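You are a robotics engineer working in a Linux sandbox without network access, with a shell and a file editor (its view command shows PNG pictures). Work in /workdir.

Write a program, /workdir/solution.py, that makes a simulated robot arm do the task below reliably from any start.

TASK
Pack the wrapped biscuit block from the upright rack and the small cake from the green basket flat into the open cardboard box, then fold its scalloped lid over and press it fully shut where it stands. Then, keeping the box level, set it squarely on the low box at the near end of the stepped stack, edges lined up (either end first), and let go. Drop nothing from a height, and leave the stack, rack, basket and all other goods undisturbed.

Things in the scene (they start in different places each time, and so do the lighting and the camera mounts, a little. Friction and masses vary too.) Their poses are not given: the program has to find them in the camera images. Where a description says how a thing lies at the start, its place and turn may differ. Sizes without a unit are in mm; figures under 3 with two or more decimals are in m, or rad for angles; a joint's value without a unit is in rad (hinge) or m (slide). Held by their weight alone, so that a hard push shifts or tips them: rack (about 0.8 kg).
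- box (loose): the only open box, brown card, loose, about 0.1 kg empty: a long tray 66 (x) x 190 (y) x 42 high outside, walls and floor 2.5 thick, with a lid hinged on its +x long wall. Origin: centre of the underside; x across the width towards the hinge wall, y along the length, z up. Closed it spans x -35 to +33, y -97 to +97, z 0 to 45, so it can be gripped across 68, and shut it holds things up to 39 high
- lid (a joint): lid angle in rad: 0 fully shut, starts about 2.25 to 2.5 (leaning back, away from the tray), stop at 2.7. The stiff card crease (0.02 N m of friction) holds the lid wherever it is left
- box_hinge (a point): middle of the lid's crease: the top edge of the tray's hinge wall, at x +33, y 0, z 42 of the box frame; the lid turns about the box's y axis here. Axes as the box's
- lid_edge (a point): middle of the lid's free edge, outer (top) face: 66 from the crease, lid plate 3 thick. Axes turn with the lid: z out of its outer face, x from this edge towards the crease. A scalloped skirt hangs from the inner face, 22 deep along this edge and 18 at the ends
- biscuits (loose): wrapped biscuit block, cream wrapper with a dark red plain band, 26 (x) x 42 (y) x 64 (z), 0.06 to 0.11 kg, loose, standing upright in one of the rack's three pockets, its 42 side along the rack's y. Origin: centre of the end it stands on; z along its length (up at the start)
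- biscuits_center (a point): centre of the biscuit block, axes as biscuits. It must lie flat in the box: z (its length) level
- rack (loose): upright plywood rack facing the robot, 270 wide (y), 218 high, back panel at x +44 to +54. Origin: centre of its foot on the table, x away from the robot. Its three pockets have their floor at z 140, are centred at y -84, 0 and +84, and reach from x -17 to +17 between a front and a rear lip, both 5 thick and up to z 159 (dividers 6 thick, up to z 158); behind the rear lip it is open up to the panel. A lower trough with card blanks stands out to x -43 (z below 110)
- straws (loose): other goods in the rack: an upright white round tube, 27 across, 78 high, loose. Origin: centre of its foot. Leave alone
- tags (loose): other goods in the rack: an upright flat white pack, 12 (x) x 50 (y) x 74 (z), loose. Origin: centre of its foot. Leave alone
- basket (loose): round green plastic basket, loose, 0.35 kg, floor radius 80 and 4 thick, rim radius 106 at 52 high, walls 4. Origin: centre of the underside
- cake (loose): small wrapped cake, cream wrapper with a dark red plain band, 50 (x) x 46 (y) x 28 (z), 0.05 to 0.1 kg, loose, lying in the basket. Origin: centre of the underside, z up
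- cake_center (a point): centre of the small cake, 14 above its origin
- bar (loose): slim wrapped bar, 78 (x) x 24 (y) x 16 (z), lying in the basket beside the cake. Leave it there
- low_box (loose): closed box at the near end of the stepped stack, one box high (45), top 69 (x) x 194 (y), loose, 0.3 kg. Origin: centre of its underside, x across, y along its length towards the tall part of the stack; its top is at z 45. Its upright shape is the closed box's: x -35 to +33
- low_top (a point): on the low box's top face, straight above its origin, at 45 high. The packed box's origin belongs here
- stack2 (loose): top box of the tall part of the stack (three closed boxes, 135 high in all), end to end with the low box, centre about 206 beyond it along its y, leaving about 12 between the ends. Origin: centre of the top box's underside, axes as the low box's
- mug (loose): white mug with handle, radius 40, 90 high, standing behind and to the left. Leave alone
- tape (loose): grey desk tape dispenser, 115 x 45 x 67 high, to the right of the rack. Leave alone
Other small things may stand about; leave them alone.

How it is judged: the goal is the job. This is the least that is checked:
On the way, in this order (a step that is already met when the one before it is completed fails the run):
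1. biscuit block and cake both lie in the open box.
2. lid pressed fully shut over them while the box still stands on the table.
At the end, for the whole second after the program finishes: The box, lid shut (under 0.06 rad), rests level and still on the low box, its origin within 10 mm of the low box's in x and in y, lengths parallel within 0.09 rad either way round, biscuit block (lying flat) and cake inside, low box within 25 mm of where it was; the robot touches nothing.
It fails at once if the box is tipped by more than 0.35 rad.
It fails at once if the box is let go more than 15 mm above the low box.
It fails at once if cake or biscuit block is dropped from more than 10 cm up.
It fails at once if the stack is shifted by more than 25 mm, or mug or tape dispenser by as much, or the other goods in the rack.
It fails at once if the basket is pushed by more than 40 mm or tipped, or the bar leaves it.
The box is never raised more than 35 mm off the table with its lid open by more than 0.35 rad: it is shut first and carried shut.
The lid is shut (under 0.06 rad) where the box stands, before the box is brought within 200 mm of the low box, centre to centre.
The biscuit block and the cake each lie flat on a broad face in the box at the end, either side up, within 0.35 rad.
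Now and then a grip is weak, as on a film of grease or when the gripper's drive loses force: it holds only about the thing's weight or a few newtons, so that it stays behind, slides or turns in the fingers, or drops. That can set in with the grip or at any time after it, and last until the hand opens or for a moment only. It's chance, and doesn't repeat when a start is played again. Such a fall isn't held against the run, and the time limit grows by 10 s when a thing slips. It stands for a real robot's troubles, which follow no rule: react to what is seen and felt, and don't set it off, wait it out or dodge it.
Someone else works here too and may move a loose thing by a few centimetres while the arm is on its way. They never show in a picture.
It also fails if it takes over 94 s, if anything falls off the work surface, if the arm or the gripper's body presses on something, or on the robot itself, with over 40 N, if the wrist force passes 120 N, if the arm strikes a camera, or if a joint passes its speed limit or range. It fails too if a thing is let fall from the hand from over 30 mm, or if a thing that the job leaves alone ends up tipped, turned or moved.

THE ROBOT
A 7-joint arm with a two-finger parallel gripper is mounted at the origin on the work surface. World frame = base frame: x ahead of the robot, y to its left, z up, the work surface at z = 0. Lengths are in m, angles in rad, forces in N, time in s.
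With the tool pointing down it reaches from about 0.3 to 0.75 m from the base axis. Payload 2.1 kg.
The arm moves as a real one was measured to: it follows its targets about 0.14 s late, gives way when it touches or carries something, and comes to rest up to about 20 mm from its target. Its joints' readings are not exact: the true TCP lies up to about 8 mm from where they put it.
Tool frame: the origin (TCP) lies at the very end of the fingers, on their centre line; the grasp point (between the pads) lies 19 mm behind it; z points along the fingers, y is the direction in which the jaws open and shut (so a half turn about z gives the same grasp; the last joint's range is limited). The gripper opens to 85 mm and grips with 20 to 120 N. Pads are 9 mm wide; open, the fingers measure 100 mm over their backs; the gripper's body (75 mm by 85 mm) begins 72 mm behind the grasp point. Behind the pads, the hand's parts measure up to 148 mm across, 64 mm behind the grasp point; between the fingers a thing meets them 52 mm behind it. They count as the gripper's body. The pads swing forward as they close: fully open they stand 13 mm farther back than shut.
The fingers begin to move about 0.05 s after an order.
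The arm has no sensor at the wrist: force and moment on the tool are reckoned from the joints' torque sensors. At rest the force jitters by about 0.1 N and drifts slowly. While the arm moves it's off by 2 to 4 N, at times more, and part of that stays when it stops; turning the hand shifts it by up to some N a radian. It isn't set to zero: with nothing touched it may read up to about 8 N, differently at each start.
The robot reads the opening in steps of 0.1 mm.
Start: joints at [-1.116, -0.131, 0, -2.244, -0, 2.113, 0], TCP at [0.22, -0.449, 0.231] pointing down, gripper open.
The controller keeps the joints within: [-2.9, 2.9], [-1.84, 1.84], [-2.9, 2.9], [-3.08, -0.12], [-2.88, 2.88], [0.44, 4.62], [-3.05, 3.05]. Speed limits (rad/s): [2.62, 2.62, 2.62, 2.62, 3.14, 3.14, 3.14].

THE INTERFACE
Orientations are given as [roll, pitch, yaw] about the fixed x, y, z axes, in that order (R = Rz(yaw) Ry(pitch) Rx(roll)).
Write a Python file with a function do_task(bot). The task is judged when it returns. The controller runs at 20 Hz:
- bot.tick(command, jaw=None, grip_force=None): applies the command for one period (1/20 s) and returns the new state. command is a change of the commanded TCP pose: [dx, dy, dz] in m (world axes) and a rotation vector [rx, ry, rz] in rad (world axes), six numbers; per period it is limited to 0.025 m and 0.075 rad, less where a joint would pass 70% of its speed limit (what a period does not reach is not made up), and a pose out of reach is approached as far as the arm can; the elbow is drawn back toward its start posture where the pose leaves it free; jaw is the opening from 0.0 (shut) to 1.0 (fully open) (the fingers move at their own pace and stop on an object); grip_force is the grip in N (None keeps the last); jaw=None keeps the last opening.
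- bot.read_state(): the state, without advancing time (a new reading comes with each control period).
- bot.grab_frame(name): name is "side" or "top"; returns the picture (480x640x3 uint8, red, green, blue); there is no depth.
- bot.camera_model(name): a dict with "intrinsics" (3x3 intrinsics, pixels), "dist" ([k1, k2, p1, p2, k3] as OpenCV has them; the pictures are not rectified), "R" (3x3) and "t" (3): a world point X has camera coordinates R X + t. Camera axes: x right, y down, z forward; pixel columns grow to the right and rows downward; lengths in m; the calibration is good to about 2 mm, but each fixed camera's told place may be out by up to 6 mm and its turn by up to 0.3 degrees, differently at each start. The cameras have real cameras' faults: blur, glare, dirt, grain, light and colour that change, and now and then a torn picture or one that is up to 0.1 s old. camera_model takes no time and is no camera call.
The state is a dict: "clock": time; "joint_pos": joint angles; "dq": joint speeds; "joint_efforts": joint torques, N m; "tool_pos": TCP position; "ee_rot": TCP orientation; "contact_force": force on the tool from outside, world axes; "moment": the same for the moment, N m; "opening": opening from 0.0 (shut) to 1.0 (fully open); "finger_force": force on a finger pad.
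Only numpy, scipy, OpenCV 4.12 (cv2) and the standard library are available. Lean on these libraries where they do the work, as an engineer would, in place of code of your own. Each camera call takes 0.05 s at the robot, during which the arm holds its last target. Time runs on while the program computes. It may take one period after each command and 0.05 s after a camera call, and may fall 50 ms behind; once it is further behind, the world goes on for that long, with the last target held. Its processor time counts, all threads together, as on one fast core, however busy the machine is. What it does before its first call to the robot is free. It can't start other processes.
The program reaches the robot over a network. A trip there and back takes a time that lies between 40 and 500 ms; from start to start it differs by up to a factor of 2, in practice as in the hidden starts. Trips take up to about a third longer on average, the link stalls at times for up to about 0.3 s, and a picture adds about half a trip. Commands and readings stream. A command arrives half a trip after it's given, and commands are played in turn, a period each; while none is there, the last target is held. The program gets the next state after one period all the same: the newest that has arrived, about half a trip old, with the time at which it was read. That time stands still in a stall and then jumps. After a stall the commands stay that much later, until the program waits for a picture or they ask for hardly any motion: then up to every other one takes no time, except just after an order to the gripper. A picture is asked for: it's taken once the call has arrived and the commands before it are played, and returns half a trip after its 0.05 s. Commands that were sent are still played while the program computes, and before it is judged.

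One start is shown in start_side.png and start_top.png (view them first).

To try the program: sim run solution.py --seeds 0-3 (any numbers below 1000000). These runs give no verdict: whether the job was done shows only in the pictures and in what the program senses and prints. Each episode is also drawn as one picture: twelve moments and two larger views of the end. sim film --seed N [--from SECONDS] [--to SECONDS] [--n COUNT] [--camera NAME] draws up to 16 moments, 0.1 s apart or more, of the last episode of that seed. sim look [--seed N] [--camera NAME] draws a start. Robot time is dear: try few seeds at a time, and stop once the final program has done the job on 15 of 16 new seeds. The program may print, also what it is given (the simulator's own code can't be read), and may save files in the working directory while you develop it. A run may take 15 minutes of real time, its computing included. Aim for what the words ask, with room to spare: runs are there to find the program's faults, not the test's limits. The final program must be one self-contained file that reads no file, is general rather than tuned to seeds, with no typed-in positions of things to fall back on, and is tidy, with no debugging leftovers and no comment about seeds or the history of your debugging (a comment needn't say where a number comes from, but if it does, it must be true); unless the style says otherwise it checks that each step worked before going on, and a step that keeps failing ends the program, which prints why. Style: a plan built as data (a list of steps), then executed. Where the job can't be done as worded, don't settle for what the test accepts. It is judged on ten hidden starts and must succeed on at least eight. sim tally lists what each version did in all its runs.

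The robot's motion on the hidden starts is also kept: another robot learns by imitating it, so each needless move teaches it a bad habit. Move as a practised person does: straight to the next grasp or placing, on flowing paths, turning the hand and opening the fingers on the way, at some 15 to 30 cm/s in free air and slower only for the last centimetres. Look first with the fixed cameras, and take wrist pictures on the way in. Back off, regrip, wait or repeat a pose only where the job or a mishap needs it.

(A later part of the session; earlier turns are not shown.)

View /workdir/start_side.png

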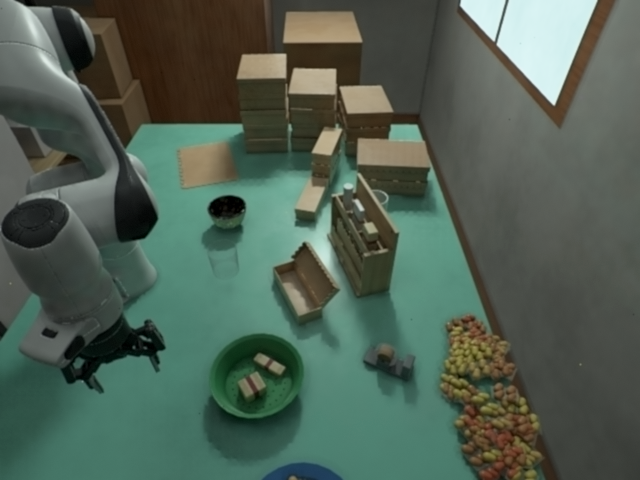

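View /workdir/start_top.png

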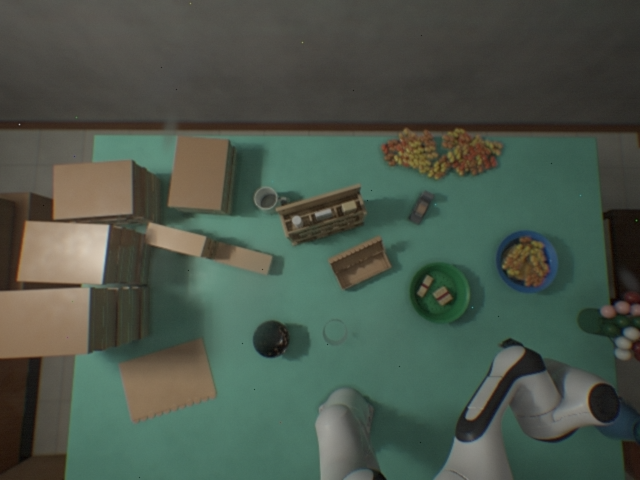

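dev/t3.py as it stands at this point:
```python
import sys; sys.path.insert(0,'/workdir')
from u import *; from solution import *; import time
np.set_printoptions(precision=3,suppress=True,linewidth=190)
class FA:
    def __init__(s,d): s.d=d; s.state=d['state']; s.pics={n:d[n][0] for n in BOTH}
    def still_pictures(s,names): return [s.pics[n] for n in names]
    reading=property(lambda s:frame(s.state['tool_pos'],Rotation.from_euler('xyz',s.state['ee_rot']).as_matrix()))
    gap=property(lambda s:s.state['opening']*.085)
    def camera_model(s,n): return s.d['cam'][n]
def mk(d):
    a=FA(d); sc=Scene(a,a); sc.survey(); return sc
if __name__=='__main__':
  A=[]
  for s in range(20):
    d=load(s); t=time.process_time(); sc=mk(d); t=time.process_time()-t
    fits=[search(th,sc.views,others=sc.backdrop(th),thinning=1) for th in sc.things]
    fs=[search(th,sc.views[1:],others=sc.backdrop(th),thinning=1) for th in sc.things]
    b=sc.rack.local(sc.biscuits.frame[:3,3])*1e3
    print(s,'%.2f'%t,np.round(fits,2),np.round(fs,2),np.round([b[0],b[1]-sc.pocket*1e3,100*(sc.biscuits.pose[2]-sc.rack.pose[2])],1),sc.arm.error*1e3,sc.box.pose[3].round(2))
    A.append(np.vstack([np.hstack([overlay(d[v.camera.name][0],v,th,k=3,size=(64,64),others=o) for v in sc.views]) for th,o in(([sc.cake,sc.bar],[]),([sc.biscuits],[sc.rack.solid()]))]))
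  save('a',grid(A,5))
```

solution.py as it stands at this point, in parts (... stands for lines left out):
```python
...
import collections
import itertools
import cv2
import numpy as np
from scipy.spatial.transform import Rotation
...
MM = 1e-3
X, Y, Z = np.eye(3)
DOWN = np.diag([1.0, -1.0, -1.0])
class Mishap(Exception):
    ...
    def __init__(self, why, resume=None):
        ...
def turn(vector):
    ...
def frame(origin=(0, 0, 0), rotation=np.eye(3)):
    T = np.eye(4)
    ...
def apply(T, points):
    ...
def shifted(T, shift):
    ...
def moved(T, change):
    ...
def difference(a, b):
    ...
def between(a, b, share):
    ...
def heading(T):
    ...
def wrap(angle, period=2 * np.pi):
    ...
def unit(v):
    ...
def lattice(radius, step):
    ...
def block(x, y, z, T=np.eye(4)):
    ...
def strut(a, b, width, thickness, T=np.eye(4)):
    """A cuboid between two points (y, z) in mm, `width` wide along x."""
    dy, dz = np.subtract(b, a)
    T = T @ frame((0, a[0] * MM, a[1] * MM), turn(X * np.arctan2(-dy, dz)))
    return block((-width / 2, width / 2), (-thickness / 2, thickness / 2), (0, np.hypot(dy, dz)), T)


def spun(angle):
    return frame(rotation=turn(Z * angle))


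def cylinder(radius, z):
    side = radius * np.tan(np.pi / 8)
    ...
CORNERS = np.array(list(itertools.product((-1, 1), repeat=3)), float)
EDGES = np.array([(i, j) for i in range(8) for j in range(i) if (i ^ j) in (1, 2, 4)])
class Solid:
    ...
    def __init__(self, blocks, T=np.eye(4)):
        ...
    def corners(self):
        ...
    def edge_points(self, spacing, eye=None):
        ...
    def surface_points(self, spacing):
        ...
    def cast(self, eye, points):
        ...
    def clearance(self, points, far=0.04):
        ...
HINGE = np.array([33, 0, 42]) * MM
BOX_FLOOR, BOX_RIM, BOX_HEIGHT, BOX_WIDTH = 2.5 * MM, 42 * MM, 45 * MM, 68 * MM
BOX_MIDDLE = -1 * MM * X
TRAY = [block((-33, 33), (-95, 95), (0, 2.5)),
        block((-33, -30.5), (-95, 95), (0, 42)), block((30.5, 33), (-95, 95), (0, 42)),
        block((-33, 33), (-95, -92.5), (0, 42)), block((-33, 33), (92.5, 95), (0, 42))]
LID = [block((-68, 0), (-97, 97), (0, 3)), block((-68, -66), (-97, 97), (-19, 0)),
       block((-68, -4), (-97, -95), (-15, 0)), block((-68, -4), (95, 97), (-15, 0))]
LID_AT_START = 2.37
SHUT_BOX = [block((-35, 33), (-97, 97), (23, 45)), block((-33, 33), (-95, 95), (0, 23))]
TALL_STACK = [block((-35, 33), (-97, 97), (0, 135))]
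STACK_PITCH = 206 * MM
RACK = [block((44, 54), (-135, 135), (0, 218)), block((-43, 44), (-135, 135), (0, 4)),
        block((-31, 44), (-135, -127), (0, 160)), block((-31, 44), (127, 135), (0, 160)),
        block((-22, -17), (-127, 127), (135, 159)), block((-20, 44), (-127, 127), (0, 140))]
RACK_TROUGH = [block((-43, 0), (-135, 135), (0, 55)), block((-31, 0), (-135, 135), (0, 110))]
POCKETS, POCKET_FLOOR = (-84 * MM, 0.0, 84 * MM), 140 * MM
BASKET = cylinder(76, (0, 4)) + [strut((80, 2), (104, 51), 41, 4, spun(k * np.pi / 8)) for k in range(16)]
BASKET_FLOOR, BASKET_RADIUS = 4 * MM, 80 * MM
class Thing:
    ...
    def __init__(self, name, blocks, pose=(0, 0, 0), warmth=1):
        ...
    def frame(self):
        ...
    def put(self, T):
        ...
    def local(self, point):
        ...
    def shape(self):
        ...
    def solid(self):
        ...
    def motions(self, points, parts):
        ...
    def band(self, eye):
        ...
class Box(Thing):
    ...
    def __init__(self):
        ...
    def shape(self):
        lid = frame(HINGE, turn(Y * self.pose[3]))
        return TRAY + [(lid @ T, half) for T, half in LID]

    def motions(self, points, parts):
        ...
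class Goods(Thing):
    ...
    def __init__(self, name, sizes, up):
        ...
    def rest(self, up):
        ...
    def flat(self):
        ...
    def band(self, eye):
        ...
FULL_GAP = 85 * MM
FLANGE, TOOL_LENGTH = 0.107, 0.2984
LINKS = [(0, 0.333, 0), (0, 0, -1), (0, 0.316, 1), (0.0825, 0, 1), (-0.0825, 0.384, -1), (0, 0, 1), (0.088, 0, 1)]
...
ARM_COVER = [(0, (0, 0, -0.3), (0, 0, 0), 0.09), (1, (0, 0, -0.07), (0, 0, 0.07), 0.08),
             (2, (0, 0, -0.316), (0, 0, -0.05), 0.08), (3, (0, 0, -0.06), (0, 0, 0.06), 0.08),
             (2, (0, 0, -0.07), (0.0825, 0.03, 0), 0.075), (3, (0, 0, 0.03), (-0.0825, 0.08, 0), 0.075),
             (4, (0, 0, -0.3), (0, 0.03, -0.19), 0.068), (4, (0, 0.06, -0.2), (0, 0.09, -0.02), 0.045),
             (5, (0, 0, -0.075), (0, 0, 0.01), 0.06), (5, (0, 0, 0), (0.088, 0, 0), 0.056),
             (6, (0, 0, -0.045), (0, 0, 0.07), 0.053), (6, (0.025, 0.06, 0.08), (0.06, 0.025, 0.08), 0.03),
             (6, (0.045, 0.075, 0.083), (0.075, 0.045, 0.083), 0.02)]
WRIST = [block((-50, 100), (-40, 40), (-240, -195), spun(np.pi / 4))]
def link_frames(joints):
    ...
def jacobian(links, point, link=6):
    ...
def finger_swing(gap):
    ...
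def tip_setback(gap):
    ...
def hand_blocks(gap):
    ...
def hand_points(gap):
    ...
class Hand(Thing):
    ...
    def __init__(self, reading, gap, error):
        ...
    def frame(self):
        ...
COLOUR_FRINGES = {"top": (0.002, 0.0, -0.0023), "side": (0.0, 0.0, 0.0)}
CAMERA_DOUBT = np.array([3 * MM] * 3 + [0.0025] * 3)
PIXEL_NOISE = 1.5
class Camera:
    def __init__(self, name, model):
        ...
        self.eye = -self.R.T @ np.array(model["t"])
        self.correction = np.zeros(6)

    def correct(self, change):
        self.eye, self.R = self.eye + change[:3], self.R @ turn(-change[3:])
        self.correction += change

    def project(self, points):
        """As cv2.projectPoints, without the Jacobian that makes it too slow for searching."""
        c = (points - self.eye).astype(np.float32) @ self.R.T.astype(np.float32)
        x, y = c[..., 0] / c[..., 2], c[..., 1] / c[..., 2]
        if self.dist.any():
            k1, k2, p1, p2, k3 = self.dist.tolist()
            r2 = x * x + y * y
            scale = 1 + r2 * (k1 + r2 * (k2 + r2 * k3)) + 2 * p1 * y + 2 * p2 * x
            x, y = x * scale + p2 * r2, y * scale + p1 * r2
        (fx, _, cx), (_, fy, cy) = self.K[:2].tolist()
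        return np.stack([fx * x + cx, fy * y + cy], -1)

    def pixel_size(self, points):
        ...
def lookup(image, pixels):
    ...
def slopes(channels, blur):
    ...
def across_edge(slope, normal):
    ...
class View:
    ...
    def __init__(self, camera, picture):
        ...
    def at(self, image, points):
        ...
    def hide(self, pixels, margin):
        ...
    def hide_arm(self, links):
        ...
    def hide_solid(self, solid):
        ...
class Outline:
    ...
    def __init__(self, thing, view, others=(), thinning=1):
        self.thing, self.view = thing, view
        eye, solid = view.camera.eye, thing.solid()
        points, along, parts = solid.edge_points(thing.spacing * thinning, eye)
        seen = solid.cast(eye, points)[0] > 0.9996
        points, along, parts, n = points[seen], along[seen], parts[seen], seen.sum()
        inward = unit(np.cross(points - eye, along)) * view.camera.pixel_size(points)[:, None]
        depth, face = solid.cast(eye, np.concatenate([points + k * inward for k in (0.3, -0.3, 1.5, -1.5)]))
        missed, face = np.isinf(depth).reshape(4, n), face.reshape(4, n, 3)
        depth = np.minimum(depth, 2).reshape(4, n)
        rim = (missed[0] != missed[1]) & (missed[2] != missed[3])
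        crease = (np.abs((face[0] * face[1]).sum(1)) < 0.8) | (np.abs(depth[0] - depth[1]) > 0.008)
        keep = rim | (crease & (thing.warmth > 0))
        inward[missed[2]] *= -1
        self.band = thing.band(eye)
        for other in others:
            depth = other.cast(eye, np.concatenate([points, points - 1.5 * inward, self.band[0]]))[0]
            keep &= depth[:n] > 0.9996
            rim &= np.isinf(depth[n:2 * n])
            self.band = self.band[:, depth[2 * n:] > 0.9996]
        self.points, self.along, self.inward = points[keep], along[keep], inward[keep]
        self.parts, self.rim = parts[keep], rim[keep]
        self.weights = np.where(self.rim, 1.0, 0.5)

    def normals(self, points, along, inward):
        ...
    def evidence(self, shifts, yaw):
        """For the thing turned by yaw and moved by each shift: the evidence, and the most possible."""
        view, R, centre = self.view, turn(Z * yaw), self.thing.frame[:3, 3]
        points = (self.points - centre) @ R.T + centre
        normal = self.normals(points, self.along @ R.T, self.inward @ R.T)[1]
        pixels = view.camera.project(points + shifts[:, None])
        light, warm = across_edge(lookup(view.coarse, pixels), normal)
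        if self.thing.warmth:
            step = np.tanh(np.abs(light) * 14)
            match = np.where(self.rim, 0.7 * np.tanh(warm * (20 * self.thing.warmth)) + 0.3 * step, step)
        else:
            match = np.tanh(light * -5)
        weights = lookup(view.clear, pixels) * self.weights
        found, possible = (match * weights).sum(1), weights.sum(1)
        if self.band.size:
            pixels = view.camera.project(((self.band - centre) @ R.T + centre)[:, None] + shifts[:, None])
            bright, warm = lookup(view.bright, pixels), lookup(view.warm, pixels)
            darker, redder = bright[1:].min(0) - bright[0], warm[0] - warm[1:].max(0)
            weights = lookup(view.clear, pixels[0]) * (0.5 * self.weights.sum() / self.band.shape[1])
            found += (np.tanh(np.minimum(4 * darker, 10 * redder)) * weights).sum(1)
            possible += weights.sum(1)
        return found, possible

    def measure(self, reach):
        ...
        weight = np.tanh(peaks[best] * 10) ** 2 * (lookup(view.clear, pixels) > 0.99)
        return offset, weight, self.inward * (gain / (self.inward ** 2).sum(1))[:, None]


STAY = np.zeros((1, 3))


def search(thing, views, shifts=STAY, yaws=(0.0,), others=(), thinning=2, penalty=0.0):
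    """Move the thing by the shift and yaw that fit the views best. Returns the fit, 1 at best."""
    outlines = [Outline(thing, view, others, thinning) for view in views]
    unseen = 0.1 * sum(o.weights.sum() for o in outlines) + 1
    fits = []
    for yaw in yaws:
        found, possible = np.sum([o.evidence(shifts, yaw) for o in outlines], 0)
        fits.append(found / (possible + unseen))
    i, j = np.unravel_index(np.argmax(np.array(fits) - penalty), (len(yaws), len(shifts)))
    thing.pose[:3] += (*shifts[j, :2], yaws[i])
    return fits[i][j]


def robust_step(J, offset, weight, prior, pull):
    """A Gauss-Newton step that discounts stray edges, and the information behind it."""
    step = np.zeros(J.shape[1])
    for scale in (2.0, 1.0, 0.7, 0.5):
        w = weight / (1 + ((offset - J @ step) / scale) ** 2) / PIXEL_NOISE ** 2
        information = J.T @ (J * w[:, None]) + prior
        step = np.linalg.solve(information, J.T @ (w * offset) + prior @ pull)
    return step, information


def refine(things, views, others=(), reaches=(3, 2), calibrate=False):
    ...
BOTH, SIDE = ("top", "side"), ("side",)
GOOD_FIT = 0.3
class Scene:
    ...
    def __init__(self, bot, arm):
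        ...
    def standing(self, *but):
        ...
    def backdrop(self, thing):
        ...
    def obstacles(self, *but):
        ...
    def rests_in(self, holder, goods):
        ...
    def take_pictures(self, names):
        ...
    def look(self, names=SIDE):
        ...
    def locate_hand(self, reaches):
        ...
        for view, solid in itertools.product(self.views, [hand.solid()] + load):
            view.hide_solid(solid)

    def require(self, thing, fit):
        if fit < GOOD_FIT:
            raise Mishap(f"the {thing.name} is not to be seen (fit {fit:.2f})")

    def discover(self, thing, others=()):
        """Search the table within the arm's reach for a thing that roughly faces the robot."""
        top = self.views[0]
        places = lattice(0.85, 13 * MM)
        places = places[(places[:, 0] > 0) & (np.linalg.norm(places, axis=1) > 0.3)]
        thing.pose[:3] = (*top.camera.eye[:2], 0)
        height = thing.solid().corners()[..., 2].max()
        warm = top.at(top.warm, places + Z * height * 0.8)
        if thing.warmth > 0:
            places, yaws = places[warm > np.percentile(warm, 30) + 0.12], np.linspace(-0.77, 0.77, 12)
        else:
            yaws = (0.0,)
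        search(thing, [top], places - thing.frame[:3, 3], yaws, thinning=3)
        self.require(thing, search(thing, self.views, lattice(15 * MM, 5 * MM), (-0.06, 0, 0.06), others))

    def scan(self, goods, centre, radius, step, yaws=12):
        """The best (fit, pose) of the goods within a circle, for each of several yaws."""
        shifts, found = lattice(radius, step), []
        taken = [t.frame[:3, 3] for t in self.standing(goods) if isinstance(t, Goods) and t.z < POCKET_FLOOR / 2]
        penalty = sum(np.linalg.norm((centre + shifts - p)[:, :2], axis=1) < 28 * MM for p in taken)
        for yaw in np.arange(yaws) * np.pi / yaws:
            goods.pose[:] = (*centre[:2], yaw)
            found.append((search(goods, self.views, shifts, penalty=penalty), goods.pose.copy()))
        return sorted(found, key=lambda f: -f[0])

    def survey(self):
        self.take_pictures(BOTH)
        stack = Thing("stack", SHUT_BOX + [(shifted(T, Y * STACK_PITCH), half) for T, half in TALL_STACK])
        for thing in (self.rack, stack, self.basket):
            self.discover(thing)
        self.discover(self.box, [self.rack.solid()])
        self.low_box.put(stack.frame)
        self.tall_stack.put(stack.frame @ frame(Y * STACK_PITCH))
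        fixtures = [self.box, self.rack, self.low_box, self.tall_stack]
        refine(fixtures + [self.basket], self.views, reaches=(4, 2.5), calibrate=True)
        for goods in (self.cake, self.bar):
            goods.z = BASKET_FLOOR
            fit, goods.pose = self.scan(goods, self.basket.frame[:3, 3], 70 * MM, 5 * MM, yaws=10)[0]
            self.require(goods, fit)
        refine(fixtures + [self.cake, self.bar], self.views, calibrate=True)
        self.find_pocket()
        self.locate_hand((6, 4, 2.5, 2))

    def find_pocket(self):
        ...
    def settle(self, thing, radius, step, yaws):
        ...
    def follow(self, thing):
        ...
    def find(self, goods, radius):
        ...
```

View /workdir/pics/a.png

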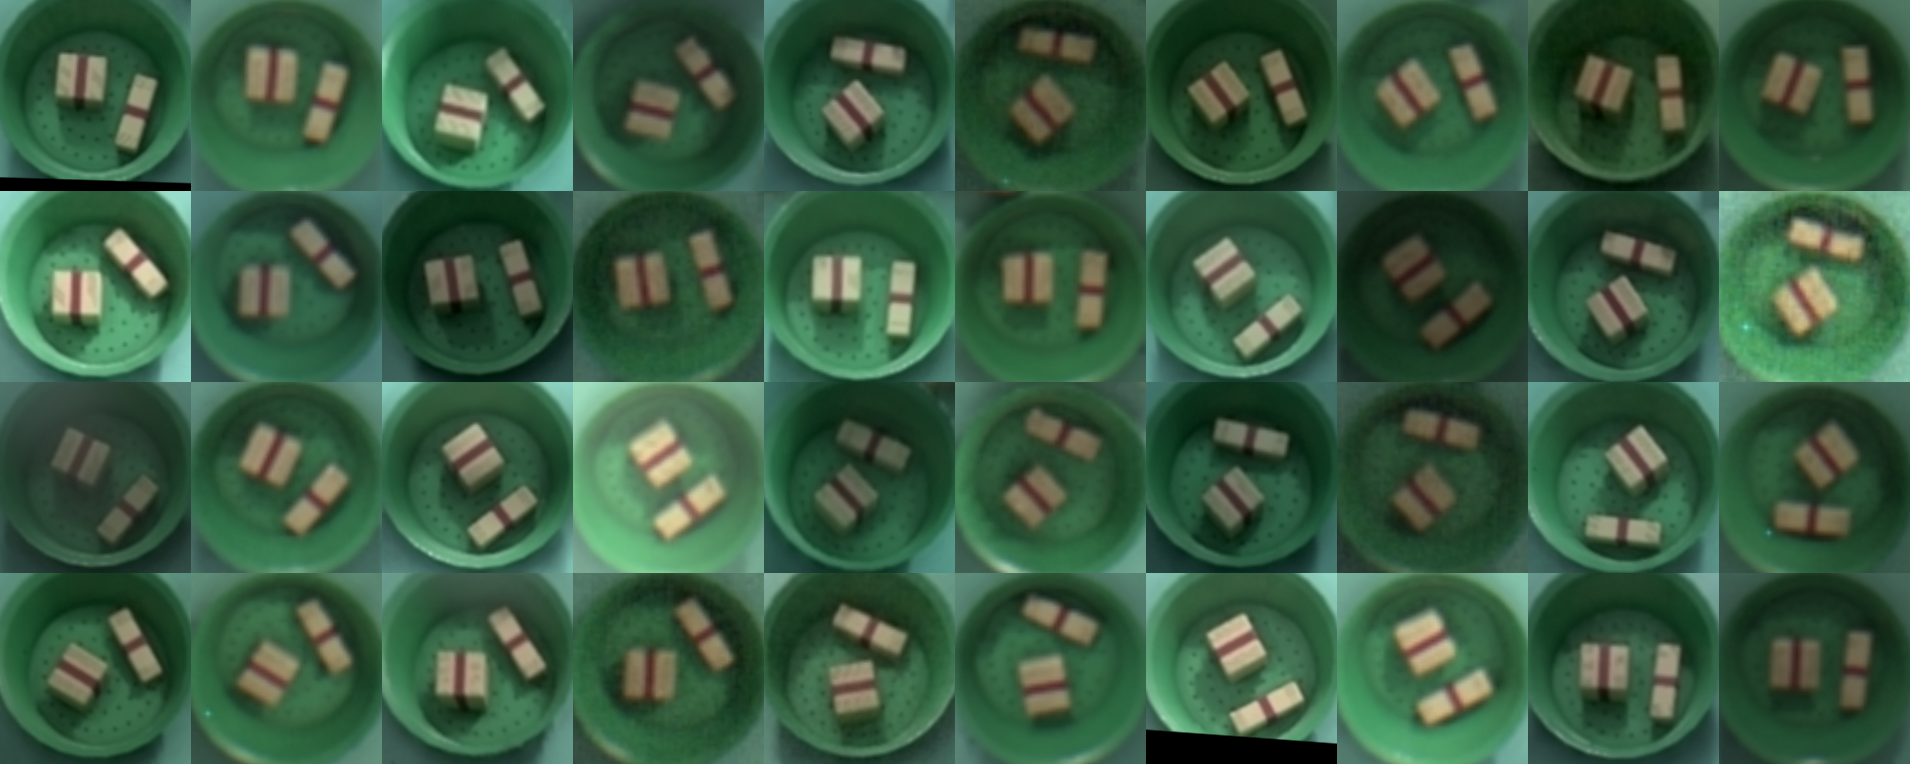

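```bash
cd /workdir; python3 - <<'E'
s=open('/workdir/solution.py').read()
s=s.replace('''    def project(self, points):
        """As cv2.projectPoints, without the Jacobian that makes it too slow for searching."""
        c = (points - self.eye).astype(np.float32) @ self.R.T.astype(np.float32)
        x, y = c[..., 0] / c[..., 2], c[..., 1] / c[..., 2]
''','''    def project(self, points, shifts=None):
        """Pixels of the points, or of the points moved by each shift. Searching needs this
        faster than cv2.projectPoints gives it."""
        x, y, z = np.moveaxis((points - self.eye) @ self.R.T, -1, 0).astype(np.float32, order="C")
        if shifts is not None:
            x, y, z = map(np.add.outer, (self.R @ shifts.T).astype(np.float32), (x, y, z))
        x, y = x / z, y / z
''').replace("pixels = view.camera.project(points + shifts[:, None])","pixels = view.camera.project(points, shifts)")
s=s.replace("pixels = view.camera.project(((self.band - centre) @ R.T + centre)[:, None] + shifts[:, None])","pixels = view.camera.project((self.band - centre) @ R.T + centre, shifts).swapaxes(0, 1)")
s=s.replace("self.weights = np.where(self.rim, 1.0, 0.5)","self.weights = np.where(self.rim, 1.0, 0.5).astype(np.float32)")
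s=s.replace("normal = self.normals(points, self.along @ R.T, self.inward @ R.T)[1]","normal = self.normals(points, self.along @ R.T, self.inward @ R.T)[1].astype(np.float32)")
a=s.index('    def discover(');b=s.index('    def scan(')
s=s[:a]+'''    def discover(self, thing, others=()):
        """Search the table within the arm's reach for a thing that roughly faces the robot."""
        top = self.views[0]
        places = lattice(0.85, 12 * MM)
        places = places[(places[:, 0] > 0) & (np.linalg.norm(places, axis=1) > 0.3)]
        thing.pose[:3] = (*top.camera.eye[:2], 0)
        height = thing.solid().corners()[..., 2].max()
        if thing.warmth > 0:
            warm = top.at(top.warm, places + Z * height * 0.8)
            places, yaws = places[warm > np.percentile(warm, 30) + 0.12], np.linspace(-0.8, 0.8, 17)
        else:
            yaws = np.zeros(1)
        fits = fit_table(thing, [top], places - thing.frame[:3, 3], yaws, thinning=3)
        results = []
        for i in np.argsort(-fits.max(1))[:3]:
            thing.pose[:3] = (*places[fits[i].argmax(), :2], yaws[i])
            fit = search(thing, self.views, lattice(15 * MM, 5 * MM), (-0.05, 0, 0.05), others)
            results.append((fit, thing.pose.copy()))
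        fit, thing.pose = max(results, key=lambda r: r[0])
        self.require(thing, fit)

'''+s[b:]
a=s.index('def search(');b=s.index('def robust_step')
s=s[:a]+'''def fit_table(thing, views, shifts, yaws, others=(), thinning=2):
    """How well the thing fits the views, 1 at best, for each yaw (rows) and shift (columns)."""
    outlines = [Outline(thing, view, others, thinning) for view in views]
    unseen = 0.1 * sum(o.weights.sum() for o in outlines) + 1
    found, possible = np.sum([[o.evidence(shifts, yaw) for yaw in yaws] for o in outlines], 0).swapaxes(0, 1)
    return found / (possible + unseen)


def search(thing, views, shifts=STAY, yaws=(0.0,), others=(), thinning=2, penalty=0.0):
    """Move the thing by the shift and yaw that fit the views best. Returns that fit."""
    fits = fit_table(thing, views, shifts, yaws, others, thinning)
    i, j = np.unravel_index(np.argmax(fits - penalty), fits.shape)
    thing.pose[:3] += (*shifts[j, :2], yaws[i])
    return fits[i, j]


'''+s[b:]
s=s.replace('''        stack = Thing("stack", SHUT_BOX + [(shifted(T, Y * STACK_PITCH), half) for T, half in TALL_STACK])
''','''        near, far = frame(-Y * STACK_PITCH / 3), frame(Y * STACK_PITCH * 2 / 3)
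        stack = Thing("stack", carried(SHUT_BOX, near) + carried(TALL_STACK, far))
''').replace('''        self.low_box.put(stack.frame)
        self.tall_stack.put(stack.frame @ frame(Y * STACK_PITCH))
''','''        self.low_box.put(stack.frame @ near)
        self.tall_stack.put(stack.frame @ far)
''').replace('''def spun(angle):''','''def carried(blocks, T):
    return [(T @ centre, half) for centre, half in blocks]


def spun(angle):''').replace('''        lid = frame(HINGE, turn(Y * self.pose[3]))
        return TRAY + [(lid @ T, half) for T, half in LID]''','''        return TRAY + carried(LID, frame(HINGE, turn(Y * self.pose[3])))''')
open('/workdir/solution.py','w').write(s)
E
cd dev; export OMP_NUM_THREADS=1 OPENBLAS_NUM_THREADS=1; python3 t3.py;  python3 - <<'E'
from t3 import *; import cProfile,pstats
d=load(2); cProfile.run('mk(d)','p.out'); pstats.Stats('p.out').sort_stats('tottime').print_stats(14)
E
```

View /workdir/pics/a.png

```text
0 1.42 [0.64 0.59 0.58 0.63 0.58 0.86 0.89 0.71] [0.6  0.58 0.5  0.59 0.6  0.83 0.89 0.71] [0.2 0.8 1.1] [-2.169 -0.497  0.117] 2.43
1 1.25 [0.57 0.56 0.66 0.67 0.37 0.85 0.88 0.4 ] [0.62 0.53 0.54 0.61 0.2  0.81 0.87 0.27] [ 0.7 -0.2 -2.2] [-4.468  1.076  0.648] 2.27
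2 1.39 [0.64 0.6  0.61 0.69 0.56 0.86 0.9  0.72] [0.6  0.59 0.53 0.63 0.51 0.85 0.87 0.7 ] [-0.3  1.  -2.2] [ 1.635  1.266 -1.093] 2.37
3 1.22 [0.64 0.64 0.64 0.48 0.61 0.87 0.9  0.36] [0.6  0.62 0.52 0.41 0.63 0.84 0.89 0.19] [-1.2  1.  -1.6] [-2.345  0.522  1.456] 2.29
4 1.22 [0.6  0.53 0.64 0.52 0.55 0.85 0.87 0.66] [0.49 0.43 0.49 0.41 0.46 0.8  0.83 0.59] [-0.1  0.8 -0.4] [-6.037 -2.324 -0.699] 2.39
5 1.42 [0.64 0.58 0.65 0.64 0.52 0.83 0.9  0.51] [0.56 0.53 0.51 0.58 0.47 0.81 0.89 0.42] [-0.4  0.9  2.7] [-4.828 -1.772  0.057] 2.26
6 1.28 [0.72 0.62 0.75 0.64 0.62 0.86 0.89 0.8 ] [0.68 0.61 0.63 0.49 0.62 0.82 0.86 0.78] [-0.6  1.6 -3.4] [-4.074  0.405  0.397] 2.47
7 1.29 [0.58 0.58 0.59 0.55 0.36 0.83 0.83 0.45] [0.47 0.5  0.45 0.44 0.16 0.77 0.79 0.36] [-0.5  1.5 -0.7] [-5.66  -0.804  0.431] 2.31
8 1.34 [0.61 0.57 0.64 0.51 0.5  0.85 0.88 0.56] [0.52 0.51 0.47 0.4  0.35 0.81 0.85 0.43] [-1.3  1.2  0.9] [-5.249 -3.843  1.004] 2.45
9 1.38 [0.66 0.53 0.69 0.53 0.52 0.85 0.89 0.42] [0.58 0.42 0.61 0.46 0.44 0.84 0.87 0.25] [-1.   0.7 -5.8] [-1.953  0.672 -1.286] 2.43
10 1.28 [0.57 0.54 0.58 0.63 0.42 0.74 0.82 0.42] [0.47 0.47 0.42 0.46 0.24 0.58 0.75 0.28] [-1.4  1.  -1.1] [-4.322  1.471  0.885] 2.36
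11 1.49 [0.54 0.51 0.6  0.38 0.41 0.84 0.86 0.55] [0.51 0.43 0.52 0.36 0.41 0.85 0.87 0.49] [0.3 0.6 2.2] [-5.098 -3.147  0.685] 2.27
12 1.31 [0.6  0.6  0.66 0.67 0.36 0.82 0.72 0.62] [0.59 0.56 0.55 0.65 0.18 0.78 0.55 0.51] [ 0.5  0.7 -1.3] [-5.157  1.578  0.648] 2.32
13 1.23 [0.65 0.56 0.7  0.68 0.4  0.84 0.86 0.65] [0.59 0.49 0.65 0.64 0.25 0.84 0.83 0.61] [-0.2  0.8 -0.9] [-4.567  0.596  0.847] 2.28
14 1.41 [0.66 0.57 0.67 0.68 0.5  0.86 0.85 0.47] [0.58 0.53 0.61 0.65 0.4  0.84 0.82 0.32] [-0.8  1.   1.9] [-5.267 -0.24   0.18 ] 2.41
15 1.32 [0.68 0.6  0.72 0.65 0.47 0.84 0.89 0.59] [0.61 0.57 0.65 0.55 0.34 0.82 0.88 0.52] [ 0.7  0.6 -1.3] [-4.346  1.161  1.846] 2.4
16 1.55 [0.44 0.58 0.72 0.55 0.49 0.86 0.88 0.26] [0.38 0.53 0.63 0.44 0.37 0.83 0.85 0.04] [ 2.9 -0.2  6. ] [-5.78  -5.133 -0.803] 2.3
17 1.28 [0.58 0.59 0.67 0.64 0.46 0.81 0.87 0.42] [0.56 0.58 0.6  0.48 0.37 0.76 0.84 0.27] [-0.9  1.4 -5.6] [-7.44   0.127  1.599] 2.3
18 1.43 [0.68 0.52 0.58 0.61 0.56 0.87 0.88 0.54] [0.58 0.38 0.6  0.51 0.54 0.84 0.86 0.43] [-0.2  0.5  1.5] [-3.696  1.49  -0.106] 2.5
19 1.45 [0.58 0.58 0.66 0.49 0.5  0.83 0.87 0.76] [0.57 0.55 0.57 0.43 0.4  0.8  0.84 0.74] [-0.5  1.2 -4.4] [-0.382 -0.296  0.092] 2.31
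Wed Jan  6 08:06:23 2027    p.out

         108031 function calls (108023 primitive calls) in 1.638 seconds

   Ordered by: internal time
   List reduced from 314 to 14 due to restriction <14>

   ncalls  tottime  percall  cumtime  percall filename:lineno(function)
      611    0.456    0.001    0.456    0.001 {remap}
      443    0.140    0.000    0.210    0.000 /workdir/solution.py:358(project)
      212    0.127    0.001    0.127    0.001 /workdir/solution.py:391(across_edge)
      156    0.114    0.001    0.963    0.006 /workdir/solution.py:469(evidence)
      454    0.109    0.000    0.160    0.000 /workdir/solution.py:137(cast)
     4827    0.073    0.000    0.073    0.000 {method 'reduce' of 'numpy.ufunc' objects}
      124    0.048    0.000    0.397    0.003 /workdir/solution.py:438(__init__)
     1984    0.023    0.000    0.067    0.000 /workdir/solution.py:71(unit)
        8    0.022    0.003    0.022    0.003 {merge}
      124    0.022    0.000    0.073    0.001 /workdir/solution.py:123(edge_points)
       56    0.020    0.000    0.065    0.001 /workdir/solution.py:492(measure)
```

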